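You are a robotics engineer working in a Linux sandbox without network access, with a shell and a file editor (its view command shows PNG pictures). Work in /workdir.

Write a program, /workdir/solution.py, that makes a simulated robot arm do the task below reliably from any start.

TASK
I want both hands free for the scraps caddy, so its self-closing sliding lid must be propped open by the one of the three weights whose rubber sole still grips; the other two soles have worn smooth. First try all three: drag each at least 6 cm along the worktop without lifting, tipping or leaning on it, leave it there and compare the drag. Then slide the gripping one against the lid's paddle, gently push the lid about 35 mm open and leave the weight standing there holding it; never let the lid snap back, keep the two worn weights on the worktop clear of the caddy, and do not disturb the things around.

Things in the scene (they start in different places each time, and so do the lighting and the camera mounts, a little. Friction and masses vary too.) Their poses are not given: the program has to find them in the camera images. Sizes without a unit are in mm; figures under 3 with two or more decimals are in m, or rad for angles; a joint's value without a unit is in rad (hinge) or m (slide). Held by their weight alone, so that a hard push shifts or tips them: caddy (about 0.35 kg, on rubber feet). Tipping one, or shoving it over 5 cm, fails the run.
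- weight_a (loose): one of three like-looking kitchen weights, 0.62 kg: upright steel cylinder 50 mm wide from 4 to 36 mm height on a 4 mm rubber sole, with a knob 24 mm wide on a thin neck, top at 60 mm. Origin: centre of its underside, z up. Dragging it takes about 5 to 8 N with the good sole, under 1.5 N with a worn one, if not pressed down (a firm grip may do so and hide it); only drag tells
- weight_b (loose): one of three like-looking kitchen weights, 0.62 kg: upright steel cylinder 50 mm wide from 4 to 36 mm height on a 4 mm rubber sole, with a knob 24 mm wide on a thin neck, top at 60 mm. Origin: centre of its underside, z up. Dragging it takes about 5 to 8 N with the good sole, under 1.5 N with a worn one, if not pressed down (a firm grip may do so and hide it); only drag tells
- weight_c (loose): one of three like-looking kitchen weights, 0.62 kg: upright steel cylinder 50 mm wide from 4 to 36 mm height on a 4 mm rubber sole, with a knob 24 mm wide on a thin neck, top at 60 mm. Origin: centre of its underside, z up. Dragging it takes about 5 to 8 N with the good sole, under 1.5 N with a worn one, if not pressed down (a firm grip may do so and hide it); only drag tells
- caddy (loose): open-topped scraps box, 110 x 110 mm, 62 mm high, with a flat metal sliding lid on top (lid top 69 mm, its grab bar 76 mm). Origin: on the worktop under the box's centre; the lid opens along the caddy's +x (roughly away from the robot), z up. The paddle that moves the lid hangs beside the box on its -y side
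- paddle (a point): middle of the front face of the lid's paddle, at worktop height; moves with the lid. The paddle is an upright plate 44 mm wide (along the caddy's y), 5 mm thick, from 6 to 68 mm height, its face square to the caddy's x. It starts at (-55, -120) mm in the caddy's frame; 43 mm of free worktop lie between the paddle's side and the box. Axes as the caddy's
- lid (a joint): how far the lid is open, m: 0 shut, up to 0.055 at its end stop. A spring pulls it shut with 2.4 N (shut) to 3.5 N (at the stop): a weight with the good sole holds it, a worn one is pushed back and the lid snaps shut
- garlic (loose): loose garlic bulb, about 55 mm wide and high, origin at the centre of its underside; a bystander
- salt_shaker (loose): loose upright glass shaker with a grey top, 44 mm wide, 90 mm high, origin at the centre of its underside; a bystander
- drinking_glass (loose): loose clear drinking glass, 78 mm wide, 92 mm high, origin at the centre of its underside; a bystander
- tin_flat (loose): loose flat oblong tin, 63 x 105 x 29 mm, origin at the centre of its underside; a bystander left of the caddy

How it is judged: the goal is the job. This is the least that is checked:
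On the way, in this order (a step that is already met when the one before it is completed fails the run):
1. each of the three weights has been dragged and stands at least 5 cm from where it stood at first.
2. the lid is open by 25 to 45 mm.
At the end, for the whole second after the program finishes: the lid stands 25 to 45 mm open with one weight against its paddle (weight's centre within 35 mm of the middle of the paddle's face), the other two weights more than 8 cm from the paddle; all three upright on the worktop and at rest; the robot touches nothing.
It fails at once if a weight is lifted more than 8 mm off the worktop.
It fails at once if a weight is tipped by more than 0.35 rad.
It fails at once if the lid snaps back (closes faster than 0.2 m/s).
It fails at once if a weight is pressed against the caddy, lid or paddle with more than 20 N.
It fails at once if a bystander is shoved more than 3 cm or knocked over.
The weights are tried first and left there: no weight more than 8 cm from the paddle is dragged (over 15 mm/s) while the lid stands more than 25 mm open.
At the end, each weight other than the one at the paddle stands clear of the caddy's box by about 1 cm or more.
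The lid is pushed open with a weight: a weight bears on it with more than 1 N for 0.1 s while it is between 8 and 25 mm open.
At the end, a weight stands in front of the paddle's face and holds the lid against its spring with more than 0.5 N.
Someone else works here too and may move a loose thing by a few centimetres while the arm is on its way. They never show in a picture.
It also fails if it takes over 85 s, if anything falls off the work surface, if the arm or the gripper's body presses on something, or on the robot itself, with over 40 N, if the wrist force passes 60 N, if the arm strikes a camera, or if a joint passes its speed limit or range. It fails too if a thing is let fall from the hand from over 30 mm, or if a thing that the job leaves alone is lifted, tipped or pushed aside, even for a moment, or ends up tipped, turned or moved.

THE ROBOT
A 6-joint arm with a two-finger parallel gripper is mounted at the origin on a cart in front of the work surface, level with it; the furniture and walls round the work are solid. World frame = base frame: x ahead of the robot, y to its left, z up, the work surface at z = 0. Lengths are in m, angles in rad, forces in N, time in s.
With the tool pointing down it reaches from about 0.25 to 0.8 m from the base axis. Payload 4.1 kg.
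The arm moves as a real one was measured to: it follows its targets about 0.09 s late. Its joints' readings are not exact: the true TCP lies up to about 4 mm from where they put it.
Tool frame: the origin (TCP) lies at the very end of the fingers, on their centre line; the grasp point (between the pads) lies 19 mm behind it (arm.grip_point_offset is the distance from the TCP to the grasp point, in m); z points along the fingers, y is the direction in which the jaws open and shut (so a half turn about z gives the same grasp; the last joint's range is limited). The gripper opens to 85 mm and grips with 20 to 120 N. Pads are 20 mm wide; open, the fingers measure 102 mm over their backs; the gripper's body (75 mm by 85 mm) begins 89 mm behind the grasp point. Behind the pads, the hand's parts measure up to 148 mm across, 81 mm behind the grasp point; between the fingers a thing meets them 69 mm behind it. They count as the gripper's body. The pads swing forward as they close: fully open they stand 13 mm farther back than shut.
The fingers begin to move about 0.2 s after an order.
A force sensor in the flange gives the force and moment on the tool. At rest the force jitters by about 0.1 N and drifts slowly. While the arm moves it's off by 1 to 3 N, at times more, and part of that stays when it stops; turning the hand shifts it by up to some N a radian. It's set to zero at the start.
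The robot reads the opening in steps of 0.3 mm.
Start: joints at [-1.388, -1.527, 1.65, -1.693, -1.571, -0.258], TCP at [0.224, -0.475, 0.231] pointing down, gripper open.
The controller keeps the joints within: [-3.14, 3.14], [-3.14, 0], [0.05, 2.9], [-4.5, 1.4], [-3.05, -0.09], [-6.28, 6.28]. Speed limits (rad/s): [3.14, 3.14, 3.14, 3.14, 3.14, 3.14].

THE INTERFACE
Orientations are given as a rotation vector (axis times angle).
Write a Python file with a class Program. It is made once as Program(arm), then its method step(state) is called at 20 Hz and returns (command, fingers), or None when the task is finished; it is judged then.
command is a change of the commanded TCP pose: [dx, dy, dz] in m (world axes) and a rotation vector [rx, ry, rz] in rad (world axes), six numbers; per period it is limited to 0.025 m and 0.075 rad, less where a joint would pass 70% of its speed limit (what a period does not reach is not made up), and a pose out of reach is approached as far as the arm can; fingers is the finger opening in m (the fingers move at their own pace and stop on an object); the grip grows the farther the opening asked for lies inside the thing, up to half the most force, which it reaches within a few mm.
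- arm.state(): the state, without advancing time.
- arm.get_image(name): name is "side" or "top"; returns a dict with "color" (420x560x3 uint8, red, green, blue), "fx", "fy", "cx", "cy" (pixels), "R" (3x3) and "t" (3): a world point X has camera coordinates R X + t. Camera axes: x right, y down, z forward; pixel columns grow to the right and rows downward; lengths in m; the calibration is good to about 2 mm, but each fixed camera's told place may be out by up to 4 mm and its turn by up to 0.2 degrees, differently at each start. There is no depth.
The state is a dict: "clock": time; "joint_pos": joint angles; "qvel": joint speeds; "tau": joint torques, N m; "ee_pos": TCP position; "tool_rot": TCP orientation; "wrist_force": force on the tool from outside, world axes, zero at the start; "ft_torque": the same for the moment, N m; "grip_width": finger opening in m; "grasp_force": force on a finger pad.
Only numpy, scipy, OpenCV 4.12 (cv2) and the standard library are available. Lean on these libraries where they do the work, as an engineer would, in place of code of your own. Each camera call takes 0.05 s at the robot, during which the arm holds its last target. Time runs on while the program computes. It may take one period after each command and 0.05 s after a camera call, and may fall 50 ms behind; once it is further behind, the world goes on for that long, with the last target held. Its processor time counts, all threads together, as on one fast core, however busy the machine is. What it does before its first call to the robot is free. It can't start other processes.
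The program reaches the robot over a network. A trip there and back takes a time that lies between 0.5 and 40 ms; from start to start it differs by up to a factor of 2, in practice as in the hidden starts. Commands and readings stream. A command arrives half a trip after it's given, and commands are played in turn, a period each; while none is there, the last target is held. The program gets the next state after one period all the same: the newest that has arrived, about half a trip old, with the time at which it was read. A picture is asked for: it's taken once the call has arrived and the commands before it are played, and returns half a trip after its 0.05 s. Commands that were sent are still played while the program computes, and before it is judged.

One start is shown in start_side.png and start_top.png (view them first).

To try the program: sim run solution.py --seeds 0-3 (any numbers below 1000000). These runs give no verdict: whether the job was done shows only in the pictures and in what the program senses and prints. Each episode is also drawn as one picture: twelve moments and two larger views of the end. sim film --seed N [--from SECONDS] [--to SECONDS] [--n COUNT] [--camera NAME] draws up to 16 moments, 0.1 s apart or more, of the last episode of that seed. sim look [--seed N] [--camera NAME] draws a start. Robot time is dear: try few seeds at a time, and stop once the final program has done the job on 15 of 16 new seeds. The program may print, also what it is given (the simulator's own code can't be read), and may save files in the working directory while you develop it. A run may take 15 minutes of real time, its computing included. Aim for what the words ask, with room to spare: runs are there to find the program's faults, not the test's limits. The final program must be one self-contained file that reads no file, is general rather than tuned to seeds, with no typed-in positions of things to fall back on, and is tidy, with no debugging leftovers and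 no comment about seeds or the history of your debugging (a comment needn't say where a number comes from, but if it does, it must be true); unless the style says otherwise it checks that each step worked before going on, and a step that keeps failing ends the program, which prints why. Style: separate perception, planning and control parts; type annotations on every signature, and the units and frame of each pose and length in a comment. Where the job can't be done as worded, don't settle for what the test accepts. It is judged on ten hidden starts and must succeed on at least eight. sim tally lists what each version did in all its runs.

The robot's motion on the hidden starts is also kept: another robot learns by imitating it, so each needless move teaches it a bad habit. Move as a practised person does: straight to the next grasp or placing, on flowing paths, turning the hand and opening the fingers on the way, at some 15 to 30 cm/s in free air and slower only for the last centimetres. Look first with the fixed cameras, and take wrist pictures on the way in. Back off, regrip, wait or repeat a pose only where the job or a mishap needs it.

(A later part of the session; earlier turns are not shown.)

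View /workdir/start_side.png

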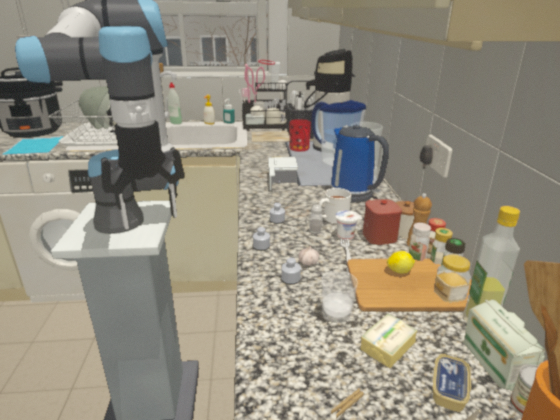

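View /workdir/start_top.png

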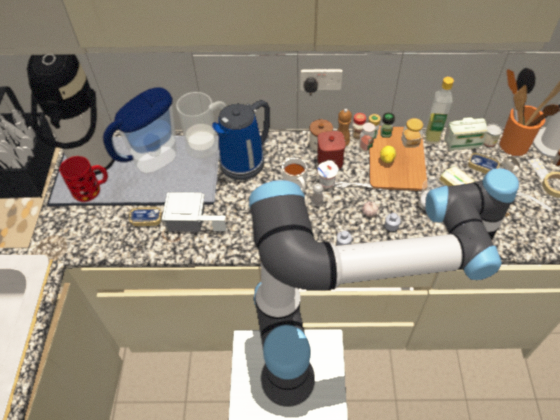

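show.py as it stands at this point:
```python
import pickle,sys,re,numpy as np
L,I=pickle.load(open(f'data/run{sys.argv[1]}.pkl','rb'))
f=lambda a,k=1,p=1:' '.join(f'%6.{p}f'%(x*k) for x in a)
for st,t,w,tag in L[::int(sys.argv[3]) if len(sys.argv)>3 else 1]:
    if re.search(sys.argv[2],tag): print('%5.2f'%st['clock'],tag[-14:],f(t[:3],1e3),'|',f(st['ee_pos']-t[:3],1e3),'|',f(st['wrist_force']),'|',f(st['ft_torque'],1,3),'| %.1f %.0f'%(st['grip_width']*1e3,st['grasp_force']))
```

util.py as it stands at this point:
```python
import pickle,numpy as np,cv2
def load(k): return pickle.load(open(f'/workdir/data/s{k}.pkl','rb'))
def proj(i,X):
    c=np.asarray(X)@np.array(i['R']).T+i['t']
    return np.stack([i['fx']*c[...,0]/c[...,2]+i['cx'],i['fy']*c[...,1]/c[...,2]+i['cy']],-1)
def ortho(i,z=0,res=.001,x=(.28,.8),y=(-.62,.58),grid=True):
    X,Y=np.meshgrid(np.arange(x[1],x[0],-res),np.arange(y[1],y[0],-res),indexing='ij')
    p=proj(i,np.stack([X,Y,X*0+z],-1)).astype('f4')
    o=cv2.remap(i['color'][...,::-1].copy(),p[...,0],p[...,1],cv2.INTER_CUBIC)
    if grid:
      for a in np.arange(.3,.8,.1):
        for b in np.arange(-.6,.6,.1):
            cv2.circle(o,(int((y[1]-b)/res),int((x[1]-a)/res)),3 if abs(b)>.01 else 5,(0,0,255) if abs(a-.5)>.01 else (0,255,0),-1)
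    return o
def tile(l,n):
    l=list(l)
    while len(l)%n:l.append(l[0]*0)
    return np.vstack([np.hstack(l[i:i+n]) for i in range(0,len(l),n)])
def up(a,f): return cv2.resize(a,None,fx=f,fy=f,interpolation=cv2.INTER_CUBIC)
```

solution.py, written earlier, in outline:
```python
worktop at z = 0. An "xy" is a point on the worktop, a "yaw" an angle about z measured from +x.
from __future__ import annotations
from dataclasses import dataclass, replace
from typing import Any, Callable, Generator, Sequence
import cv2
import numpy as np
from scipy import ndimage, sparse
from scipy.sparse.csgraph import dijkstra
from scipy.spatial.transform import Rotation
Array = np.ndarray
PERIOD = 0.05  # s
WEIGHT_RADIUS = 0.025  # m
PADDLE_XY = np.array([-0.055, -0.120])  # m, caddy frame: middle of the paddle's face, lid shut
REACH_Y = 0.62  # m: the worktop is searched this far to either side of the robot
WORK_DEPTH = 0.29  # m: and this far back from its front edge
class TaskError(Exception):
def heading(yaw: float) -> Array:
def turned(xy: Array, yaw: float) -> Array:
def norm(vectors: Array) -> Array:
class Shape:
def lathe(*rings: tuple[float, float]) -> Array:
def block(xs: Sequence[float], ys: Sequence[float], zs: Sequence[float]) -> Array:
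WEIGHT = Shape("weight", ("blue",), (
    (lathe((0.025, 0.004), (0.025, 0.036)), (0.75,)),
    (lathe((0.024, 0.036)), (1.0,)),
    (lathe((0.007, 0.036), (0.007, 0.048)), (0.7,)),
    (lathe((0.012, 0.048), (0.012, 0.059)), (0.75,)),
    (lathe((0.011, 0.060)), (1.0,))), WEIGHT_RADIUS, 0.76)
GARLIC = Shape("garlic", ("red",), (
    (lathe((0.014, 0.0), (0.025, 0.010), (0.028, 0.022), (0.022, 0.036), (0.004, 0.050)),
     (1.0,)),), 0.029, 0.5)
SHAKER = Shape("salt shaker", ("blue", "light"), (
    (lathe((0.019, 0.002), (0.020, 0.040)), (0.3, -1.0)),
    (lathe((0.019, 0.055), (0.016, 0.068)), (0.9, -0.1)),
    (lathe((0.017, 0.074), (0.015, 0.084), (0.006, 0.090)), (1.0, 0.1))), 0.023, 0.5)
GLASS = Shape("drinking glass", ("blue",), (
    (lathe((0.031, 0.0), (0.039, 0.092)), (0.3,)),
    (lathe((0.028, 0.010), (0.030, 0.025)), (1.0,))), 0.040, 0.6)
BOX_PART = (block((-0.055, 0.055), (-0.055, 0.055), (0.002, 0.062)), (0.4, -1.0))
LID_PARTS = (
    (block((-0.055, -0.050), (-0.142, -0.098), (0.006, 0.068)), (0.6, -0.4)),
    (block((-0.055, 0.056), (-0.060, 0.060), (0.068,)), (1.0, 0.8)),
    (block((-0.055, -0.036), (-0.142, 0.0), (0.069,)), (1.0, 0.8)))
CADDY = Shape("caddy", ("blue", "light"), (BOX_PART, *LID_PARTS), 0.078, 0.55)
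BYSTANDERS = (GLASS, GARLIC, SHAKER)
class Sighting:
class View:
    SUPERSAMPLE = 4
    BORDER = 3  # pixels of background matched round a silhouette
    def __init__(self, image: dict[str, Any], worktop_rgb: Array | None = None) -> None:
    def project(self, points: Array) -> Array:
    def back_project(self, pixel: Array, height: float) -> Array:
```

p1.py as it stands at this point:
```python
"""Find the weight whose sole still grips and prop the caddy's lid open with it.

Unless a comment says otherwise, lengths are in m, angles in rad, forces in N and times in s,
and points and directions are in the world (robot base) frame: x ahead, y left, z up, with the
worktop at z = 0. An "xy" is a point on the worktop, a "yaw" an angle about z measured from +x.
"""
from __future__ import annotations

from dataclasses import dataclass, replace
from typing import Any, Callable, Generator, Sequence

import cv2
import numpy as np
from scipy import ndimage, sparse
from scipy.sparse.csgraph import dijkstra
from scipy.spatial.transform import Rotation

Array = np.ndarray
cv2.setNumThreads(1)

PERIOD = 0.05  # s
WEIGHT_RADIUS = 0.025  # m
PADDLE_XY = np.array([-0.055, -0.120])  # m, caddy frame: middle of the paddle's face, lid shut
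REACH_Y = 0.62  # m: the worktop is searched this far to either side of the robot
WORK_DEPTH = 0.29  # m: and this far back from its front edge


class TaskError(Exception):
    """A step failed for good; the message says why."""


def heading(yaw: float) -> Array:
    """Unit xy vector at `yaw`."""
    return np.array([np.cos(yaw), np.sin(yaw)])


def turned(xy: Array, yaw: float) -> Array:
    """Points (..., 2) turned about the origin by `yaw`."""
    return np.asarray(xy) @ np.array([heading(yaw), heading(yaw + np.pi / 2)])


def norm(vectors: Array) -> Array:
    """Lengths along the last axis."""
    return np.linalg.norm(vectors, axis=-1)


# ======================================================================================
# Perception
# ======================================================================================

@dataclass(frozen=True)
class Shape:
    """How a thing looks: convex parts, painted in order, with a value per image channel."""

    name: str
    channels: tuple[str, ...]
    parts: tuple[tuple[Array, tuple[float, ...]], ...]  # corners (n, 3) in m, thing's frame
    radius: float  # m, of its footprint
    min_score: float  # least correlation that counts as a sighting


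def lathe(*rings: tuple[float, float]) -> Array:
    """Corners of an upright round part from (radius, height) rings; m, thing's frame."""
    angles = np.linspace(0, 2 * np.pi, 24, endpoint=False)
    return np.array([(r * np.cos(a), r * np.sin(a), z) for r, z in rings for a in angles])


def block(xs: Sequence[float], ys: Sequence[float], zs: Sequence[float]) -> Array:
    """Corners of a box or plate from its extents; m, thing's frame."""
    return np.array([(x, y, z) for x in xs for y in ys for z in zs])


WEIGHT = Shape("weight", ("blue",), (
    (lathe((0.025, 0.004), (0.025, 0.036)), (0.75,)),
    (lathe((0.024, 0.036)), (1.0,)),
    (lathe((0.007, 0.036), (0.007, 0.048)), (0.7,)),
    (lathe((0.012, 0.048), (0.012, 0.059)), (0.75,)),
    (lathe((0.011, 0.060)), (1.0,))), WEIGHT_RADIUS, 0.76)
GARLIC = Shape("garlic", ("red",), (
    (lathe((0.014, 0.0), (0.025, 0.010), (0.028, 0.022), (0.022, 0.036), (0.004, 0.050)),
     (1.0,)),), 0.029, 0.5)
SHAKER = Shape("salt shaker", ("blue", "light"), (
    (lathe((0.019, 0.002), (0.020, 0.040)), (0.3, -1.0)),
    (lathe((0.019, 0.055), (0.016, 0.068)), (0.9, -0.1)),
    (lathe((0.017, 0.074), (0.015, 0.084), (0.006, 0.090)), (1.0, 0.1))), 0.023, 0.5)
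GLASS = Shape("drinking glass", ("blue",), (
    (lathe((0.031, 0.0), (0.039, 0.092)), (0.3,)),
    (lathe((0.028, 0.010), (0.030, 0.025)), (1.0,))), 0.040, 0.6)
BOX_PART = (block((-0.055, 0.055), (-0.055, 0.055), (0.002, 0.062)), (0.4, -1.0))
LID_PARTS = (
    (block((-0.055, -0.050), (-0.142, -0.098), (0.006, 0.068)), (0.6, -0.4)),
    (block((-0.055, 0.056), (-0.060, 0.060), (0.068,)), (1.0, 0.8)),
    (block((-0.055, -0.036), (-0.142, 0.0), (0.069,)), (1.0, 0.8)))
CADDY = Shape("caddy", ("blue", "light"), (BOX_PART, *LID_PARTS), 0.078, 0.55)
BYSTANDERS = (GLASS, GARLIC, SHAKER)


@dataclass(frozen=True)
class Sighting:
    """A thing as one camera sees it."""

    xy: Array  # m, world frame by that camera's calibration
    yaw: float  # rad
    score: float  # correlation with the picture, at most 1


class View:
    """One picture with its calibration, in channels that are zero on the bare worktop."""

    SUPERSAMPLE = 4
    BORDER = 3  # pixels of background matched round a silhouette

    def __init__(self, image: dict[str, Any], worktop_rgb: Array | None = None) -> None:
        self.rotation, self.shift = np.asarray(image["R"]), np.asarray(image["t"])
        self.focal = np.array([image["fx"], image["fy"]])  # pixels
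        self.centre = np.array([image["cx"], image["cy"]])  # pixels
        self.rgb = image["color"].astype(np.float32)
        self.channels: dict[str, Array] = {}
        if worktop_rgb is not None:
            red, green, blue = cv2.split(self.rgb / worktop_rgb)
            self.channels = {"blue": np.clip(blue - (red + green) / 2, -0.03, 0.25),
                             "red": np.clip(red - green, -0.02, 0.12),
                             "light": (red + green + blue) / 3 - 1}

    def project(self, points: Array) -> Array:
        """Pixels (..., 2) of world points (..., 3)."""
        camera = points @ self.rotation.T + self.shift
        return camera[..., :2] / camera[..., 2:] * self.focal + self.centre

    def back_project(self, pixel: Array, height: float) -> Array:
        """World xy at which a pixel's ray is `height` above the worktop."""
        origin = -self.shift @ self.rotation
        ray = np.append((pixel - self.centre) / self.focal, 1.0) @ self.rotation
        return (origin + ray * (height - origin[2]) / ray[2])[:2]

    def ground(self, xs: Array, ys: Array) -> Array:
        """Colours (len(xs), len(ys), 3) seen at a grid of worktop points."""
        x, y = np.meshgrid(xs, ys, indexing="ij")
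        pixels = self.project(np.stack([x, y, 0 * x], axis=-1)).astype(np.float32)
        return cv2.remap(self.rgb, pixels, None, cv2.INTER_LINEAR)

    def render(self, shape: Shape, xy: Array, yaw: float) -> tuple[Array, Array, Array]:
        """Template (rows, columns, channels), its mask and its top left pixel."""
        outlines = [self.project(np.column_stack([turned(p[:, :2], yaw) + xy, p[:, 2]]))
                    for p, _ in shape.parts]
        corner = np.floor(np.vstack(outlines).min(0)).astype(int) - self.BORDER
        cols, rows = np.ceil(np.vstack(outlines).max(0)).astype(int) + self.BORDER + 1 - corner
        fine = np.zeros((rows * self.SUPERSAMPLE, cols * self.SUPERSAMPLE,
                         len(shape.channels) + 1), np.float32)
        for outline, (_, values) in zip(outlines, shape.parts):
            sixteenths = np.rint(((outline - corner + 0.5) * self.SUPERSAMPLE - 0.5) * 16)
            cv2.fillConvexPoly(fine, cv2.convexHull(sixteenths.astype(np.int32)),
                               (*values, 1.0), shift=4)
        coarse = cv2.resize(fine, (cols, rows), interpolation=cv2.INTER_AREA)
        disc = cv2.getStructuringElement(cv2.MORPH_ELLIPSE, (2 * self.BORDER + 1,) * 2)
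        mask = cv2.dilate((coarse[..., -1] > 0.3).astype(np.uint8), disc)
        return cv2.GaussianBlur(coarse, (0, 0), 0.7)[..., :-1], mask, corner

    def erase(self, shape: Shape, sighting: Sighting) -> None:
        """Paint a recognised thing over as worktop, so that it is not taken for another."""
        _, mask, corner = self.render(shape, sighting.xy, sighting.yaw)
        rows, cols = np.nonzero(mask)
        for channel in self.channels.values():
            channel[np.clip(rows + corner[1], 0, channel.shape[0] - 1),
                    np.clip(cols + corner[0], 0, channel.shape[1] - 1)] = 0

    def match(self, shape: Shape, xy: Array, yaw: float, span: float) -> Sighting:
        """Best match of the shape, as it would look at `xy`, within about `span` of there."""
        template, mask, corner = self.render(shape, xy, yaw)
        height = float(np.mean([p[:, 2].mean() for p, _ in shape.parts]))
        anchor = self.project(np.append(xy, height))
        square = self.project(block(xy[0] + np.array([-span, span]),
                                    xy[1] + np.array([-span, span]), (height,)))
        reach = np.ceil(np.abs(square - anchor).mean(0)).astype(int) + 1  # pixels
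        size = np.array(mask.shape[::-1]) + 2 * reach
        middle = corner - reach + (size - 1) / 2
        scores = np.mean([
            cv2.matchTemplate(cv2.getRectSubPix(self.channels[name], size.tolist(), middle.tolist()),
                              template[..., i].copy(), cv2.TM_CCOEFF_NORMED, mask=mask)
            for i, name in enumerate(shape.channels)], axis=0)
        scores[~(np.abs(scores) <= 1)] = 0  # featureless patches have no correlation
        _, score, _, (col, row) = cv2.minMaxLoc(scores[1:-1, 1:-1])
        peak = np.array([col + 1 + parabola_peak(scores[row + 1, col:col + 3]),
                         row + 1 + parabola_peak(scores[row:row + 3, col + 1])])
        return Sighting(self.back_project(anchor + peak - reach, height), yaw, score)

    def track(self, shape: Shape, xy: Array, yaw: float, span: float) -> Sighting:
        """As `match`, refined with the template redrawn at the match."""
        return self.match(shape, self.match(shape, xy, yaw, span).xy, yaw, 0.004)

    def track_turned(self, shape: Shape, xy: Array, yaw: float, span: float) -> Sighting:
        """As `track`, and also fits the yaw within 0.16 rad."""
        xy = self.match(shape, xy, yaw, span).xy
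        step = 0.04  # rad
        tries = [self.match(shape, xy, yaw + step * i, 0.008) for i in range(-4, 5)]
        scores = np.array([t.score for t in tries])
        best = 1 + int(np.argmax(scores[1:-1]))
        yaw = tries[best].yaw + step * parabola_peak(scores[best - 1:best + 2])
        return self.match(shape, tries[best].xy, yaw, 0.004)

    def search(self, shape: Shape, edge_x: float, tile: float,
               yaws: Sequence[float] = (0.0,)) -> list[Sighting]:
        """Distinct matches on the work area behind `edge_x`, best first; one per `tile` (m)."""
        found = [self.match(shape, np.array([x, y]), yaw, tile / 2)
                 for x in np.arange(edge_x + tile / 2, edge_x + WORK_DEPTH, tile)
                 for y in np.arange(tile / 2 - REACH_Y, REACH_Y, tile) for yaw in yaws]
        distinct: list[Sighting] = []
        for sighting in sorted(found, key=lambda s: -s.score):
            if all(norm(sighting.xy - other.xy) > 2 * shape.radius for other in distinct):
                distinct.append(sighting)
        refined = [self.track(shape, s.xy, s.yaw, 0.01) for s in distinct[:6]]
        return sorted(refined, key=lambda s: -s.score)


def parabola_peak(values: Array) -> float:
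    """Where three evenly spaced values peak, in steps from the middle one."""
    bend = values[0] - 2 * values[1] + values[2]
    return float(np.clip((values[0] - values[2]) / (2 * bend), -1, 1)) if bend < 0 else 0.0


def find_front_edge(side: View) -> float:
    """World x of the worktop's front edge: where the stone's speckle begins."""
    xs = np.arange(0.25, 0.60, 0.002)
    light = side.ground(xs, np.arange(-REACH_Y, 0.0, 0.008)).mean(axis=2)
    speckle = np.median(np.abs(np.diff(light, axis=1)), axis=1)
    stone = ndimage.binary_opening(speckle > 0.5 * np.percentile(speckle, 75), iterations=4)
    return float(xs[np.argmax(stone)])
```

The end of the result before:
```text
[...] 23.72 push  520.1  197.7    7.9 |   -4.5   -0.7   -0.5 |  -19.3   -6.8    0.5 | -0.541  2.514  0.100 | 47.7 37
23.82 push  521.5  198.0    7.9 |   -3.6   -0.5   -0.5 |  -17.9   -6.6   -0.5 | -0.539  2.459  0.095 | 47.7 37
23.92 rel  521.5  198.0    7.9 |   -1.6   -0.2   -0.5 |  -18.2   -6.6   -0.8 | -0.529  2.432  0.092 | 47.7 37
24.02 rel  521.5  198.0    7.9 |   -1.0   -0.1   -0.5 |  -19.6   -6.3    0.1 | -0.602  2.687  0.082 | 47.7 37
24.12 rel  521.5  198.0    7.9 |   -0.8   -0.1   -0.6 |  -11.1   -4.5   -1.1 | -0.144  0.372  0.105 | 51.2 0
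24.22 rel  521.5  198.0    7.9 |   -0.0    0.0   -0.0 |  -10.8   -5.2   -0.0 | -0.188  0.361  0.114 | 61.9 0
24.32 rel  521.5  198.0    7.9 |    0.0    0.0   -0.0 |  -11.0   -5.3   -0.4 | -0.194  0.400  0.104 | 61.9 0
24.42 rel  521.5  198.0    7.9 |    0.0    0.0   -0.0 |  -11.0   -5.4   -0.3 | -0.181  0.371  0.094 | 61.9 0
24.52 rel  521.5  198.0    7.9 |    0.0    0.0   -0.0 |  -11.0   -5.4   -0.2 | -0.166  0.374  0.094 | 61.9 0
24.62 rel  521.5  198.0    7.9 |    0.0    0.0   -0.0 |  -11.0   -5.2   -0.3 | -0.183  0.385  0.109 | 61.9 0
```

```bash
cd /workdir; python3 show.py 0 'push' 1 | cut -c1-110; cat > e.py <<'E'
from util import *
import sys
C=[]
for k in sys.argv[1:]:
    L,I=pickle.load(open(f'data/run{k}.pkl','rb'))
    S=[i for t,n,i in I if n=='side']; p=L[-1][1]
    for i in (S[0],S[-4],S[-1]):
        u,v=proj(i,(p[0]+.04,p[1]+.05,.04)).astype(int);C.append(up(i['color'][v-32:v+32,u-36:u+36,::-1],8))
cv2.imwrite('/tmp/a.png',tile(C,3))
E
python3 e.py 0
```

View /tmp/a.png

View /workdir/pics/film_9_0.png

```text
21.40 push  466.1  187.8    7.6 |   -2.3   -5.6   -0.1 |  -11.7   -8.2   -0.9 | -1.272  0.668  0.074 | 47.7 37
21.52 push  466.9  187.9    7.6 |   -1.7   -1.2   -0.1 |  -13.0  -10.0    0.7 | -1.626  0.882  0.099 | 47.7 37
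21.57 push  468.1  188.1    7.7 |   -2.7   -1.1   -0.2 |  -17.8  -12.3    6.3 | -2.329  2.404  0.100 | 47.7 37
21.62 push  469.3  188.4    7.8 |   -3.6   -1.2   -0.3 |  -21.9  -12.2    9.6 | -2.211  3.489  0.091 | 47.7 38
21.67 push  470.6  188.6    7.8 |   -4.0   -1.1   -0.3 |  -20.3   -9.2    6.0 | -1.472  3.062  0.066 | 47.7 37
21.72 push  471.8  188.8    7.9 |   -4.1   -0.9   -0.3 |  -17.6   -7.6    2.4 | -0.865  2.233  0.081 | 47.7 37
21.77 push  473.0  189.0    7.9 |   -4.1   -0.8   -0.3 |  -15.5   -5.5    0.7 | -0.550  1.757  0.060 | 47.7 37
21.82 push  474.2  189.3    7.9 |   -4.1   -0.7   -0.3 |  -14.8   -5.6   -0.0 | -0.462  1.663  0.079 | 47.7 37
21.87 push  475.4  189.5    7.9 |   -4.1   -0.7   -0.3 |  -15.6   -6.2    0.6 | -0.454  1.680  0.072 | 47.7 37
21.92 push  476.6  189.7    7.9 |   -4.1   -0.7   -0.3 |  -15.8   -6.1    0.7 | -0.442  1.678  0.085 | 47.7 37
21.97 push  477.8  189.9    7.9 |   -4.1   -0.7   -0.3 |  -16.2   -5.5   -0.6 | -0.410  1.606  0.098 | 47.7 37
22.02 push  479.0  190.1    7.9 |   -4.1   -0.7   -0.3 |  -15.2   -5.7   -1.3 | -0.387  1.465  0.079 | 47.7 37
22.07 push  480.2  190.4    7.9 |   -4.1   -0.7   -0.3 |  -14.9   -6.0   -0.4 | -0.399  1.502  0.087 | 47.7 37
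22.12 push  481.4  190.6    7.9 |   -4.1   -0.7   -0.3 |  -15.3   -6.3   -0.8 | -0.419  1.592  0.077 | 47.7 37
22.17 push  482.6  190.8    7.8 |   -4.1   -0.7   -0.3 |  -15.6   -6.0   -1.0 | -0.413  1.596  0.083 | 47.7 37
22.22 push  483.8  191.0    7.8 |   -4.1   -0.7   -0.3 |  -15.5   -5.9   -1.0 | -0.406  1.589  0.077 | 47.7 37
22.27 push  485.0  191.3    7.8 |   -4.1   -0.7   -0.3 |  -16.0   -5.7   -0.3 | -0.428  1.642  0.084 | 47.7 37
22.32 push  486.3  191.5    7.8 |   -4.1   -0.7   -0.3 |  -15.5   -5.4   -0.0 | -0.429  1.662  0.071 | 47.7 37
22.37 push  487.5  191.7    7.8 |   -4.1   -0.7   -0.3 |  -15.7   -4.9   -0.3 | -0.407  1.643  0.085 | 47.7 37
22.42 push  488.7  191.9    7.8 |   -4.1   -0.7   -0.3 |  -15.6   -5.6   -0.9 | -0.405  1.585  0.082 | 47.7 37
22.47 push  489.9  192.2    7.8 |   -4.1   -0.7   -0.3 |  -15.7   -5.6   -0.9 | -0.407  1.576  0.095 | 47.7 37
22.52 push  491.1  192.4    7.8 |   -4.1   -0.7   -0.3 |  -15.5   -5.1   -0.4 | -0.405  1.594  0.104 | 47.7 37
22.57 push  492.3  192.6    7.8 |   -4.1   -0.7   -0.3 |  -17.2   -7.2    1.4 | -0.669  2.161  0.073 | 47.7 37
22.62 push  493.5  192.8    7.9 |   -4.4   -0.8   -0.4 |  -23.2   -8.3    6.5 | -0.977  3.614  0.076 | 47.7 37
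22.67 push  494.7  193.0    7.9 |   -4.4   -0.8   -0.4 |  -18.6   -7.8    1.6 | -0.782  2.482  0.069 | 47.7 37
22.72 push  495.9  193.3    7.9 |   -4.3   -0.8   -0.4 |  -17.0   -7.5   -0.5 | -0.719  2.114  0.078 | 47.7 37
22.77 push  497.1  193.5    7.9 |   -4.3   -0.8   -0.4 |  -16.7   -7.0   -0.4 | -0.659  1.922  0.071 | 47.7 37
22.82 push  498.3  193.7    7.9 |   -4.3   -0.8   -0.4 |  -16.5   -6.0   -0.7 | -0.696  1.992  0.100 | 47.7 37
22.87 push  499.5  193.9    7.9 |   -4.3   -0.8   -0.4 |  -16.5   -6.0   -0.4 | -0.711  2.016  0.095 | 47.7 37
22.92 push  500.7  194.2    7.9 |   -4.3   -0.8   -0.4 |  -17.2   -6.9    0.2 | -0.711  2.027  0.072 | 47.7 37
22.97 push  501.9  194.4    7.9 |   -4.3   -0.8   -0.4 |  -17.5   -7.8   -0.4 | -0.743  2.026  0.081 | 47.7 37
23.02 push  503.2  194.6    7.9 |   -4.3   -0.8   -0.4 |  -17.4   -7.3   -0.1 | -0.733  1.970  0.081 | 47.7 37
23.07 push  504.4  194.8    7.9 |   -4.3   -0.8   -0.4 |  -17.3   -7.8    0.0 | -0.739  1.969  0.074 | 47.7 37
23.12 push  505.6  195.0    7.9 |   -4.3   -0.8   -0.4 |  -17.0   -7.4   -0.7 | -0.739  1.938  0.082 | 47.7 37
23.17 push  506.8  195.3    7.9 |   -4.3   -0.8   -0.4 |  -16.9   -6.8   -1.5 | -0.728  1.888  0.074 | 47.7 37
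23.22 push  508.0  195.5    7.9 |   -4.3   -0.8   -0.4 |  -17.1   -6.7   -0.7 | -0.713  1.920  0.081 | 47.7 37
23.27 push  509.2  195.7    7.9 |   -4.3   -0.8   -0.4 |  -17.5   -7.1   -0.7 | -0.736  1.978  0.067 | 47.7 37
23.32 push  510.4  195.9    7.9 |   -4.4   -0.9   -0.5 |  -20.3   -7.8    2.7 | -0.973  2.984  0.077 | 47.7 37
23.37 push  511.6  196.2    7.9 |   -4.5   -0.8   -0.5 |  -19.7   -7.1    2.4 | -0.847  2.846  0.085 | 47.7 37
23.42 push  512.8  196.4    7.9 |   -4.5   -0.8   -0.5 |  -19.2   -6.8    1.2 | -0.721  2.646  0.091 | 47.7 37
23.47 push  514.0  196.6    7.9 |   -4.5   -0.8   -0.5 |  -19.1   -7.1    0.7 | -0.628  2.577  0.080 | 47.7 37
23.52 push  515.2  196.8    7.9 |   -4.5   -0.7   -0.5 |  -18.8   -5.9    0.2 | -0.579  2.502  0.095 | 47.7 37
23.57 push  516.4  197.1    7.9 |   -4.5   -0.7   -0.5 |  -17.9   -6.9   -0.2 | -0.584  2.475  0.105 | 47.7 37
23.62 push  517.6  197.3    7.9 |   -4.5   -0.7   -0.5 |  -18.6   -7.1   -0.7 | -0.555  2.487  0.111 | 47.7 37
23.67 push  518.9  197.5    7.9 |   -4.5   -0.7   -0.5 |  -19.7   -6.8   -0.2 | -0.565  2.485  0.087 | 47.7 37
23.72 push  520.1  197.7    7.9 |   -4.5   -0.7   -0.5 |  -19.3   -6.8    0.5 | -0.541  2.514  0.100 | 47.7 37
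23.77 push  520.9  197.9    7.9 |   -4.2   -0.7   -0.5 |  -19.0   -6.2    0.2 | -0.554  2.524  0.091 | 47.7 37
23.82 push  521.5  198.0    7.9 |   -3.6   -0.5   -0.5 |  -17.9   -6.6   -0.5 | -0.539  2.459  0.095 | 47.7 37
```

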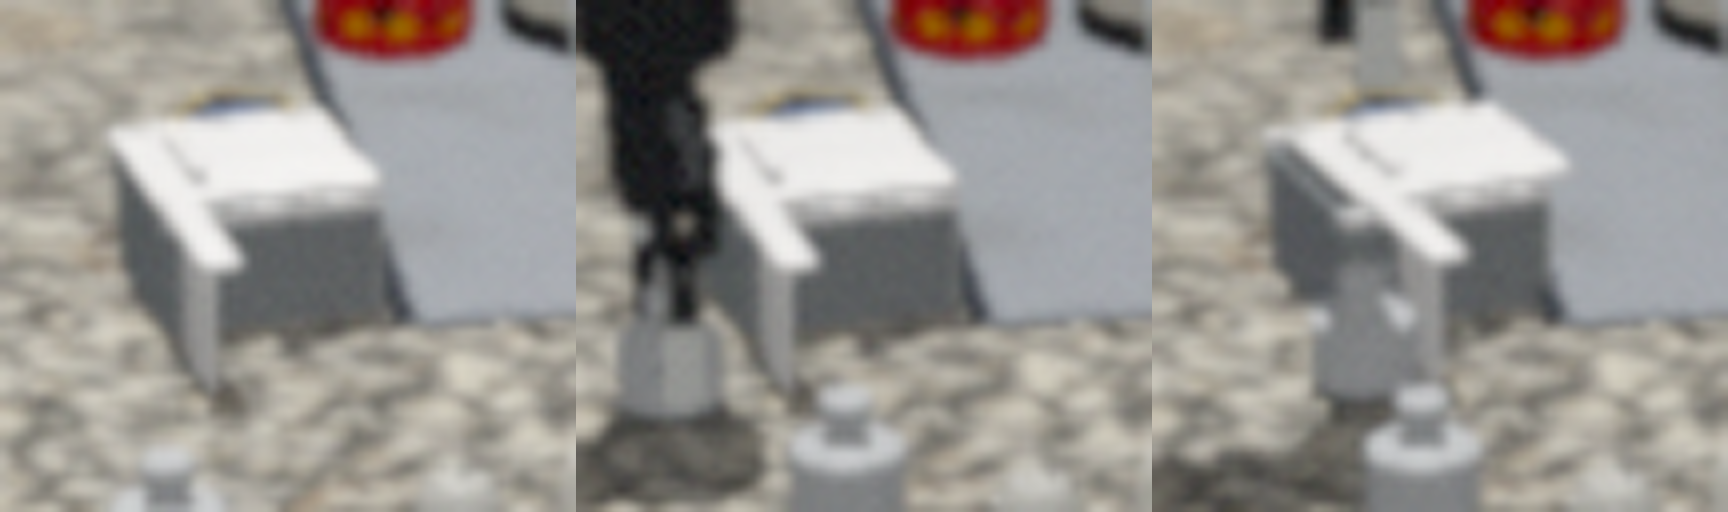

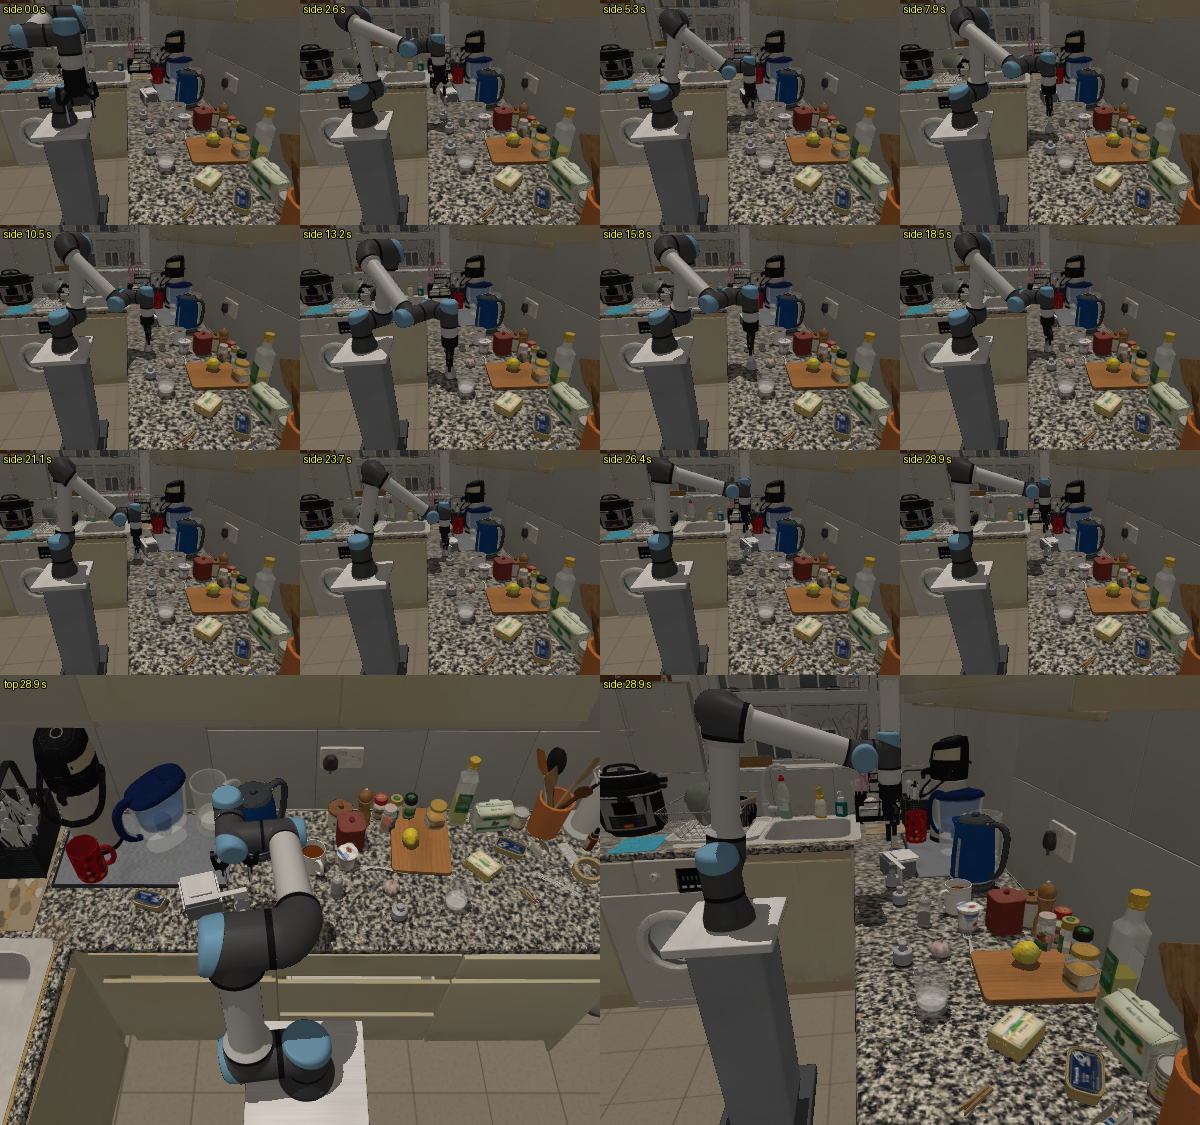

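```bash
cd /workdir; cat > fit.py <<'E'
from util import *
from solution import *
import sys,warnings;warnings.simplefilter('ignore')
C=[]
for k in sys.argv[1:]:
    L,I=pickle.load(open(f'data/run{k}.pkl','rb'))
    class A:
        def get_image(s,n): return [i for t,m,i in I if m==n][0]
    sc=Scene(A())
    for n in('side','top'):
      S=[i for t,m,i in I if m==n]
      for i in (S[0],S[-1]):
        v=View(i,sc.worktop_rgb[n]);R=[]
        for o in np.arange(0,.056,.0025):
            sh=replace(CADDY,parts=(BOX_PART,*[(c+(o,0,0),x) for c,x in LID_PARTS]))
            s=v.track_turned(sh,sc.caddy.xy,sc.caddy.yaw+.05,.03);R.append((s.score,o,*s.xy,s.yaw))
        print(k,n,np.round(max(R),4))
        u,w=proj(i,(*(sc.caddy.xy-(0,.04)),.04)).astype(int);C.append(up(i['color'][w-35:w+35,u-45:u+45,::-1],9 if len(sys.argv)<3 else 5))
cv2.imwrite('/tmp/a.png',tile(C,2 if len(sys.argv)<3 else 4))
E
python3 fit.py 0; sim film --seed 0 --from 22.2 --to 24.4 --n 4 --camera top
```

View /tmp/a.png

```text
0 side [0.7531 0.005  0.5379 0.3227 0.1817]
0 side [0.6798 0.0125 0.5425 0.3299 0.3392]
0 top [0.873  0.     0.5481 0.3241 0.1656]
0 top [0.7539 0.     0.5677 0.3316 0.2721]
picture: /workdir/pics/part_0_0.png
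```

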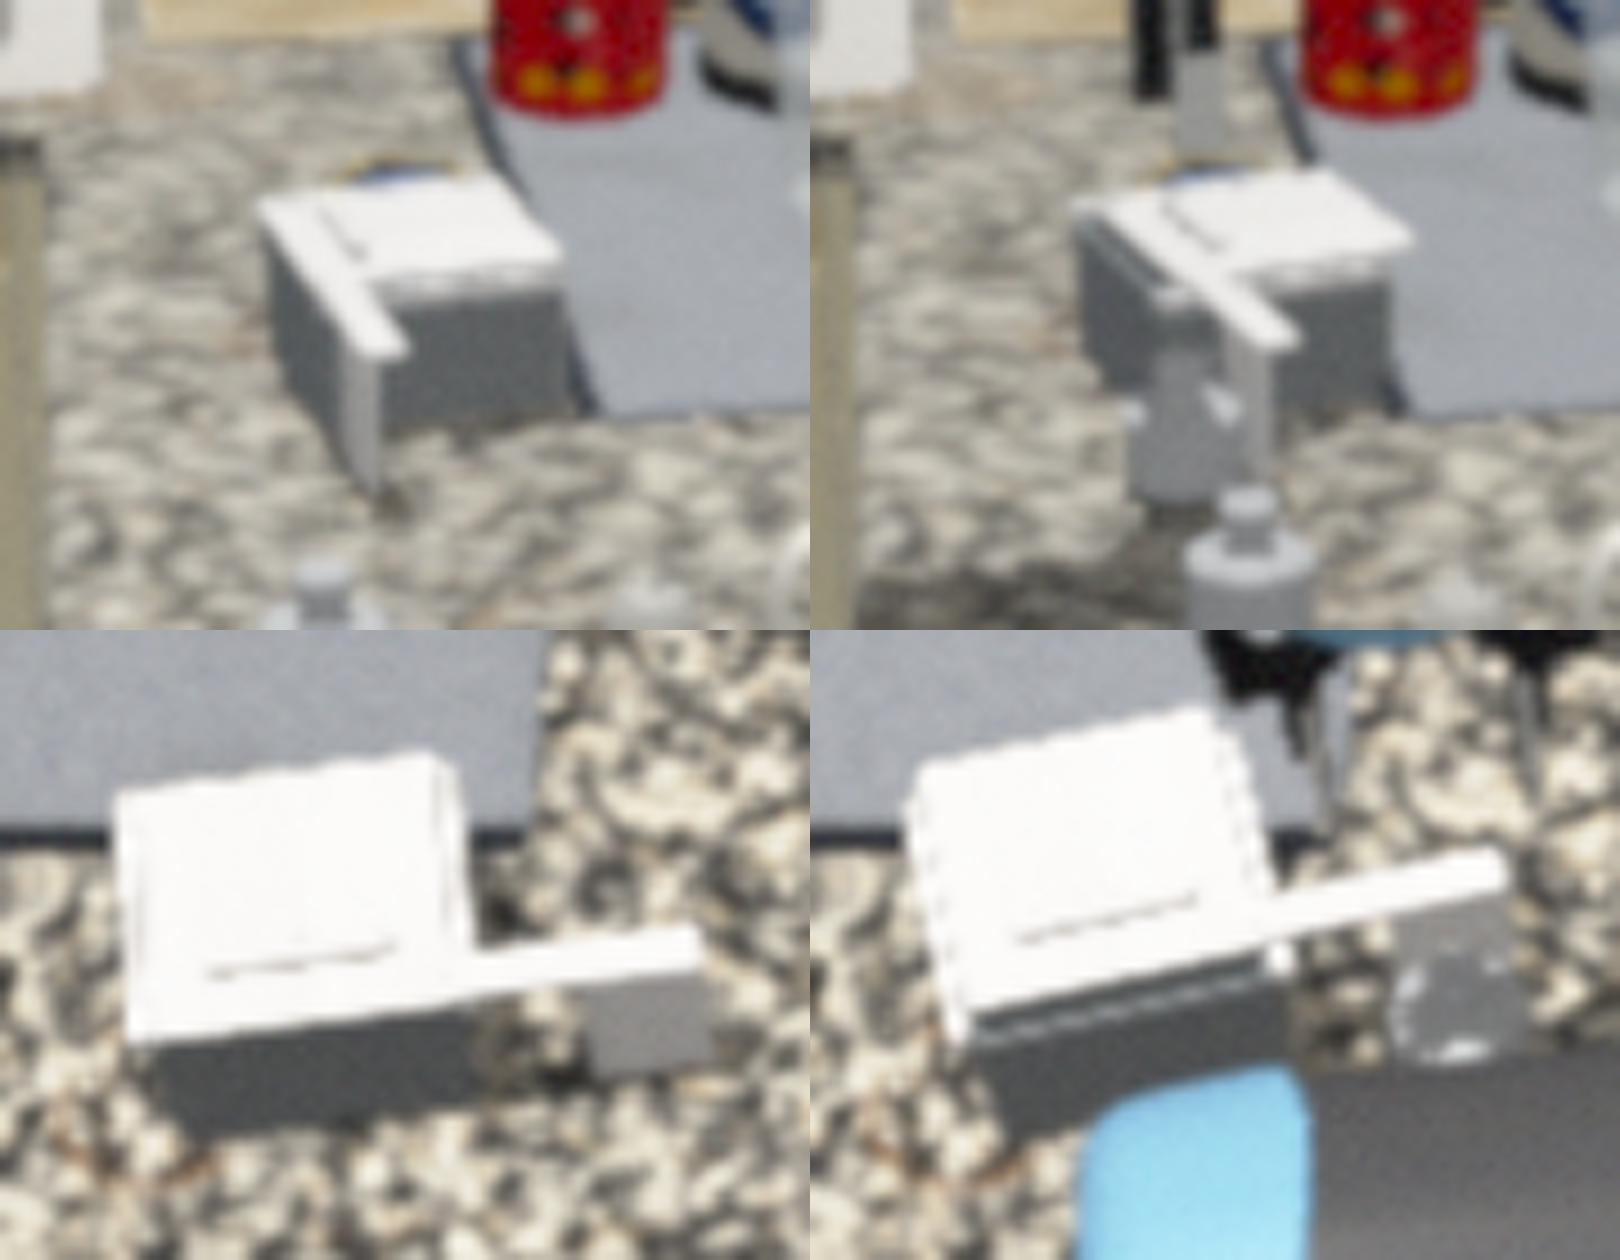

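```bash
cd /workdir; python3 -c "
from util import *
L,I=pickle.load(open('data/run0.pkl','rb'))
i=[i for t,n,i in I if n=='side'][-3]
u,w=proj(i,(.55,.28,.04)).astype(int);cv2.imwrite('/tmp/a.png',up(i['color'][w-35:w+35,u-45:u+45,::-1],9))"
```

View /tmp/a.png

View /workdir/pics/part_0_0.png

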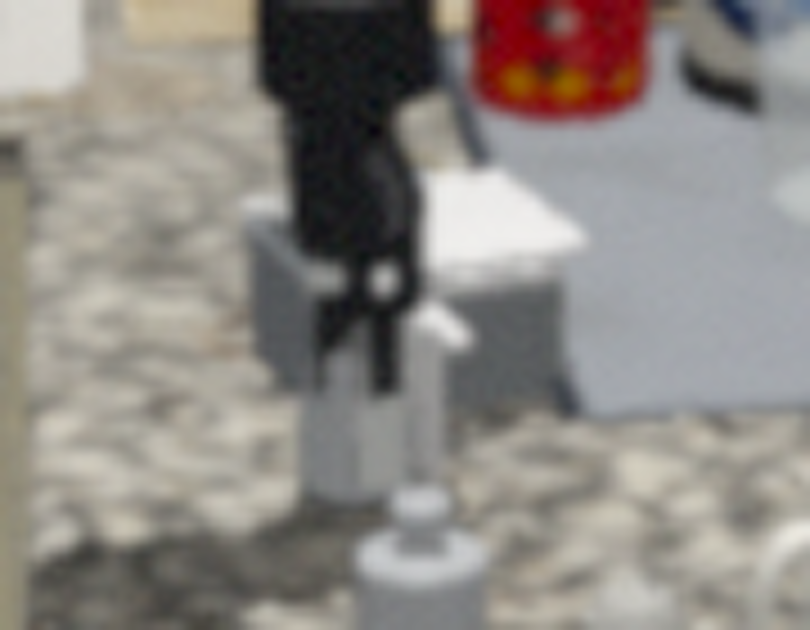

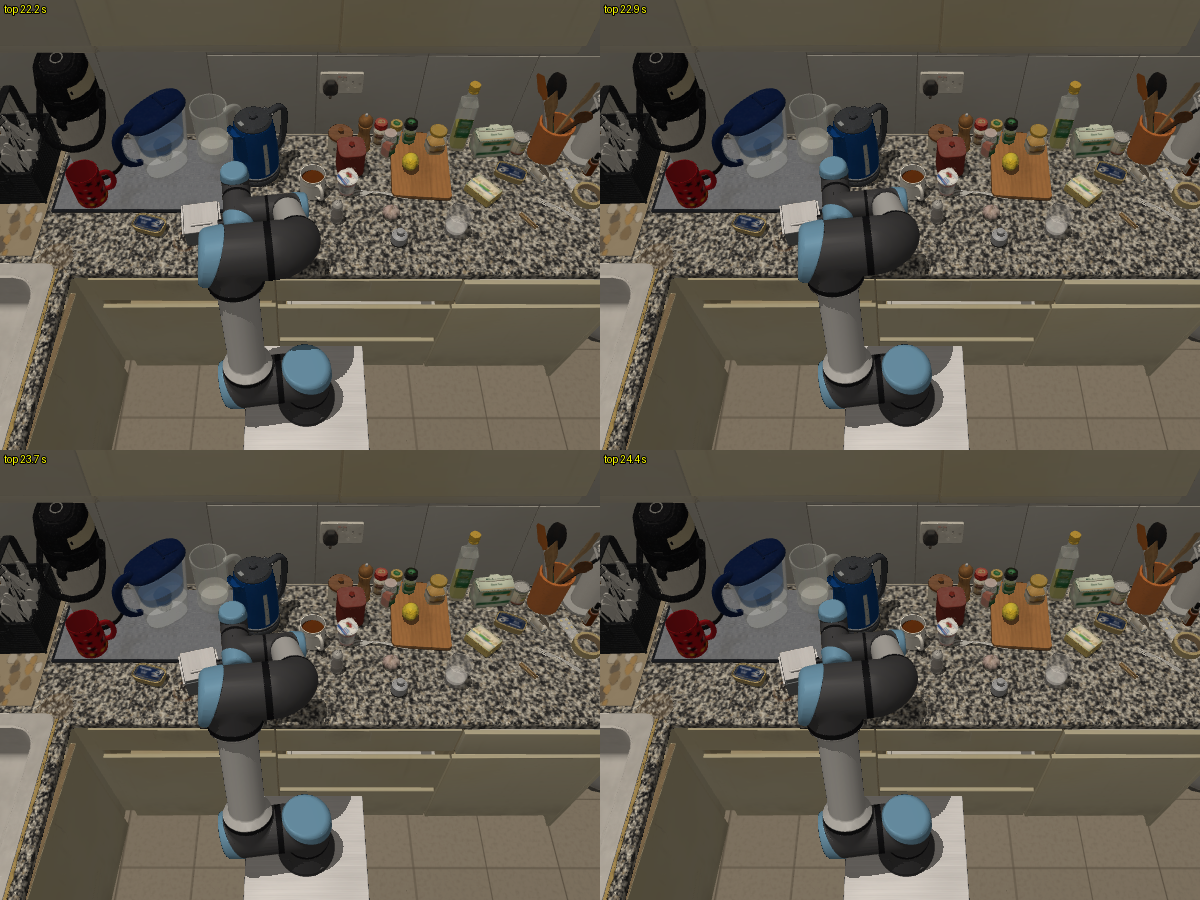

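```bash
cd /workdir; python3 - <<'E'
s=open('p1.py').read()
s=s.replace("from scipy import ndimage, sparse","from scipy import ndimage, optimize, sparse").replace("import dataclass, replace","import dataclass").replace("from dataclasses","from collections import deque\nfrom dataclasses").replace("Any, Callable,","Any,")
a=s.index("BOX_PART =");b=s.index("BYSTANDERS =")
s=s[:a]+'''CADDY = Shape("caddy", ("blue", "light"), (  # box, paddle, shut lid, the paddle's arm
    (block((-0.055, 0.055), (-0.055, 0.055), (0.002, 0.062)), (0.4, -1.0)),
    (block((-0.055, -0.050), (-0.142, -0.098), (0.006, 0.068)), (0.6, -0.4)),
    (block((-0.055, 0.056), (-0.060, 0.060), (0.068,)), (1.0, 0.8)),
    (block((-0.055, -0.036), (-0.142, 0.0), (0.069,)), (1.0, 0.8))), 0.078, 0.55)
'''+s[b:]
s=s.replace('''SHAKER)

''','''SHAKER)

# The caddy's edges that the side camera sees past the hand: start and end (m, caddy frame, lid
# shut; followed in the picture, the brighter side is on the left), and 1 if it moves with the lid.
CADDY_EDGES = np.array([
    (0.055, -0.050, 0.068, 0.055, 0.000, 0.068, 1),  # lid's rear edge, near half
    (0.055, 0.000, 0.068, 0.055, 0.048, 0.068, 1),  # lid's rear edge, far half
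    (0.045, 0.056, 0.069, -0.010, 0.056, 0.069, 1),  # lid's far edge
    (-0.037, -0.136, 0.068, -0.037, -0.095, 0.068, 1),  # arm's rear edge
    (-0.050, -0.142, 0.067, -0.040, -0.142, 0.067, 1),  # arm's tip
    (0.055, -0.055, 0.054, 0.055, -0.055, 0.036, 0),  # box's near rear corner, upper half
    (0.055, -0.055, 0.036, 0.055, -0.055, 0.018, 0),  # box's near rear corner, lower half
    (-0.055, 0.055, 0.010, -0.055, 0.055, 0.054, 0),  # box's far front corner
    (0.020, -0.060, 0.062, 0.050, -0.060, 0.062, 0)])  # top of the box's near wall

''',1)
s=s.replace('''        scores = np.mean([
            cv2.matchTemplate(cv2.getRectSubPix(self.channels[name], size.tolist(), middle.tolist()),
                              template[..., i].copy(), cv2.TM_CCOEFF_NORMED, mask=mask)
            for i, name in enumerate(shape.channels)], axis=0)
        scores[~(np.abs(scores) <= 1)] = 0  # featureless patches have no correlation
''','''        scores = 0.0
        for i, name in enumerate(shape.channels):
            patch = cv2.getRectSubPix(self.channels[name], size.tolist(), middle.tolist())
            fit = cv2.matchTemplate(patch, template[..., i].copy(), cv2.TM_CCOEFF_NORMED, mask=mask)
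            fit[~(np.abs(fit) <= 1)] = 0  # featureless patches have no correlation
            scores = scores + fit / len(shape.channels)
''')
s+='''
def fit_caddy_edges(side: View, low: Array, high: Array, hand: Array) -> tuple[Array, float]:
    """The caddy's (x, y, yaw, lid opening) between two bounds, and the contrast of its edges.

    The pose is in m and rad, world frame by the side camera's calibration. `hand` holds
    world corners (n, 3) round the part of the hand that may hide the caddy.
    """
    light = cv2.GaussianBlur(side.channels["light"], (0, 0), 0.5)
    hidden = cv2.convexHull(np.rint(side.project(hand)).astype(np.int32))
    cv2.fillConvexPoly(light, hidden, float("nan"))
    samples = np.linspace(CADDY_EDGES[:, :3], CADDY_EDGES[:, 3:6], 6, axis=1)

    def cost(candidates: Array) -> Array:
        x, y, yaw, opening = candidates[..., None, None]
        ahead, left = samples[..., 0] + opening * CADDY_EDGES[:, 6:], samples[..., 1]
        pixels = side.project(np.stack([x + ahead * np.cos(yaw) - left * np.sin(yaw),
                                        y + ahead * np.sin(yaw) + left * np.cos(yaw),
                                        samples[..., 2] + 0 * x], axis=-1))
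        along = pixels[..., -1:, :] - pixels[..., :1, :]
        across = along[..., ::-1] * (1, -1) / norm(along)[..., None]
        bright, dark = (ndimage.map_coordinates(light, (p[..., 1], p[..., 0]), order=1)
                        for p in (pixels + across, pixels - across))
        contrast = np.nan_to_num(bright - dark).mean(axis=-1)
        return -np.arcsinh(contrast / 0.1).mean(axis=-1)

    fit = optimize.differential_evolution(cost, list(zip(low, high)), strategy="randtobest1bin",
                                          popsize=40, maxiter=40, recombination=0.9, tol=0.003,
                                          seed=0, polish=False, vectorized=True,
                                          updating="deferred")
    return fit.x, -float(fit.fun)

'''
open('p1.py','w').write(s)
E
cat > t2.py <<'E'
from util import *
exec(open('p1.py').read()+open('p2.py').read())
import time
C=[]
def go(sc,i,hxy,lab):
    v=View(i,sc.worktop_rgb['side']);c=sc.caddy;xy=c.xy-sc.correction('side',c.xy)
    h=block((-.027,.027),(-.045,.045),(0,.13));h[:,:2]=turned(h[:,:2],c.yaw)+hxy-sc.correction('side',c.xy)
    p=np.array([*xy,c.yaw,0]);t=time.process_time()
    x,s=fit_caddy_edges(v,p+(-.005,-.012,-.05,-.006),p+(.025,.025,.3,.055),h)
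    print(lab,((x-p)*1000).round(1),round(s,2),round(time.process_time()-t,3))
    u,w=proj(i,(*(c.xy-(-.01,.04)),.04)).astype(int);o=up(i['color'][w-25:w+25,u-32:u+32,::-1],7)
    for e in CADDY_EDGES:
        q=e[:6].reshape(2,3).copy();q[:,0]+=e[6]*x[3];q[:,:2]=turned(q[:,:2],x[2])+x[:2]
        q=((v.project(q)-(u-32,w-25)+.5)*7).astype(int);cv2.line(o,q[0].tolist(),q[1].tolist(),(0,0,255))
    q=((v.project(h)-(u-32,w-25)+.5)*7).astype('i4');cv2.polylines(o,[cv2.convexHull(q)],True,(0,255,0))
    C.append(o)
class A:
    def __init__(s,d):s.d=d
    def get_image(s,n):return s.d[n]
for k in range(8):
    d=load(k);sc=Scene(A(d));go(sc,d['side'],prop_place(sc.caddy,0),k);print('   ',[(b.xy.round(3).tolist(),round(b.min_score/.88,2)) for b in sc.bystanders])
sc=Scene(A(load(0)));L,I=pickle.load(open('data/run0.pkl','rb'));S=[i for t,n,i in I if n=='side']
go(sc,S[-3],L[-1][1][:2],'r');go(sc,S[-1],L[-1][1][:2]*0,'r')
cv2.imwrite('/tmp/a.png',tile(C,4))
E
python3 t2.py
```

View /tmp/a.png

```text
0 [ 5.8  3.6 -2.  -1.5] 1.53 0.059
    [([0.547, -0.478], 0.88), ([0.603, -0.28], 0.93), ([0.587, -0.113], 0.73)]
1 [1.5 1.1 6.3 2.2] 1.4 0.062
    [([0.501, -0.5], 0.85), ([0.573, -0.265], 0.92), ([0.595, -0.107], 0.66)]
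2 [ 8.5 12.2 -5.2 -6. ] 1.57 0.044
    [([0.524, -0.508], 0.85), ([0.627, -0.265], 0.94), ([0.606, -0.139], 0.62)]
3 [-0.3  7.6  2.2  2.5] 1.63 0.049
    [([0.573, -0.498], 0.89), ([0.611, -0.274], 0.93), ([0.629, -0.118], 0.72)]
4 [ 0.5  6.5 -0.4  2.9] 1.67 0.045
    [([0.577, -0.497], 0.93), ([0.6, -0.274], 0.9), ([0.578, -0.115], 0.76)]
5 [ 8.7  3.7 -5.6 -2. ] 1.69 0.062
    [([0.583, -0.497], 0.93), ([0.592, -0.266], 0.76), ([0.609, -0.112], 0.74)]
6 [  4.3   3.1 -19.4   3.7] 1.41 0.068
    [([0.531, -0.493], 0.89), ([0.617, -0.275], 0.94), ([0.625, -0.106], 0.68)]
7 [1.2 6.9 0.8 1.7] 1.71 0.039
    [([0.572, -0.489], 0.92), ([0.606, -0.281], 0.91), ([0.586, -0.098], 0.75)]
r [  6.1   2.1 101.   21. ] 1.52 0.068
r [ 7.1  6.2 76.1 16.9] 1.85 0.042
```

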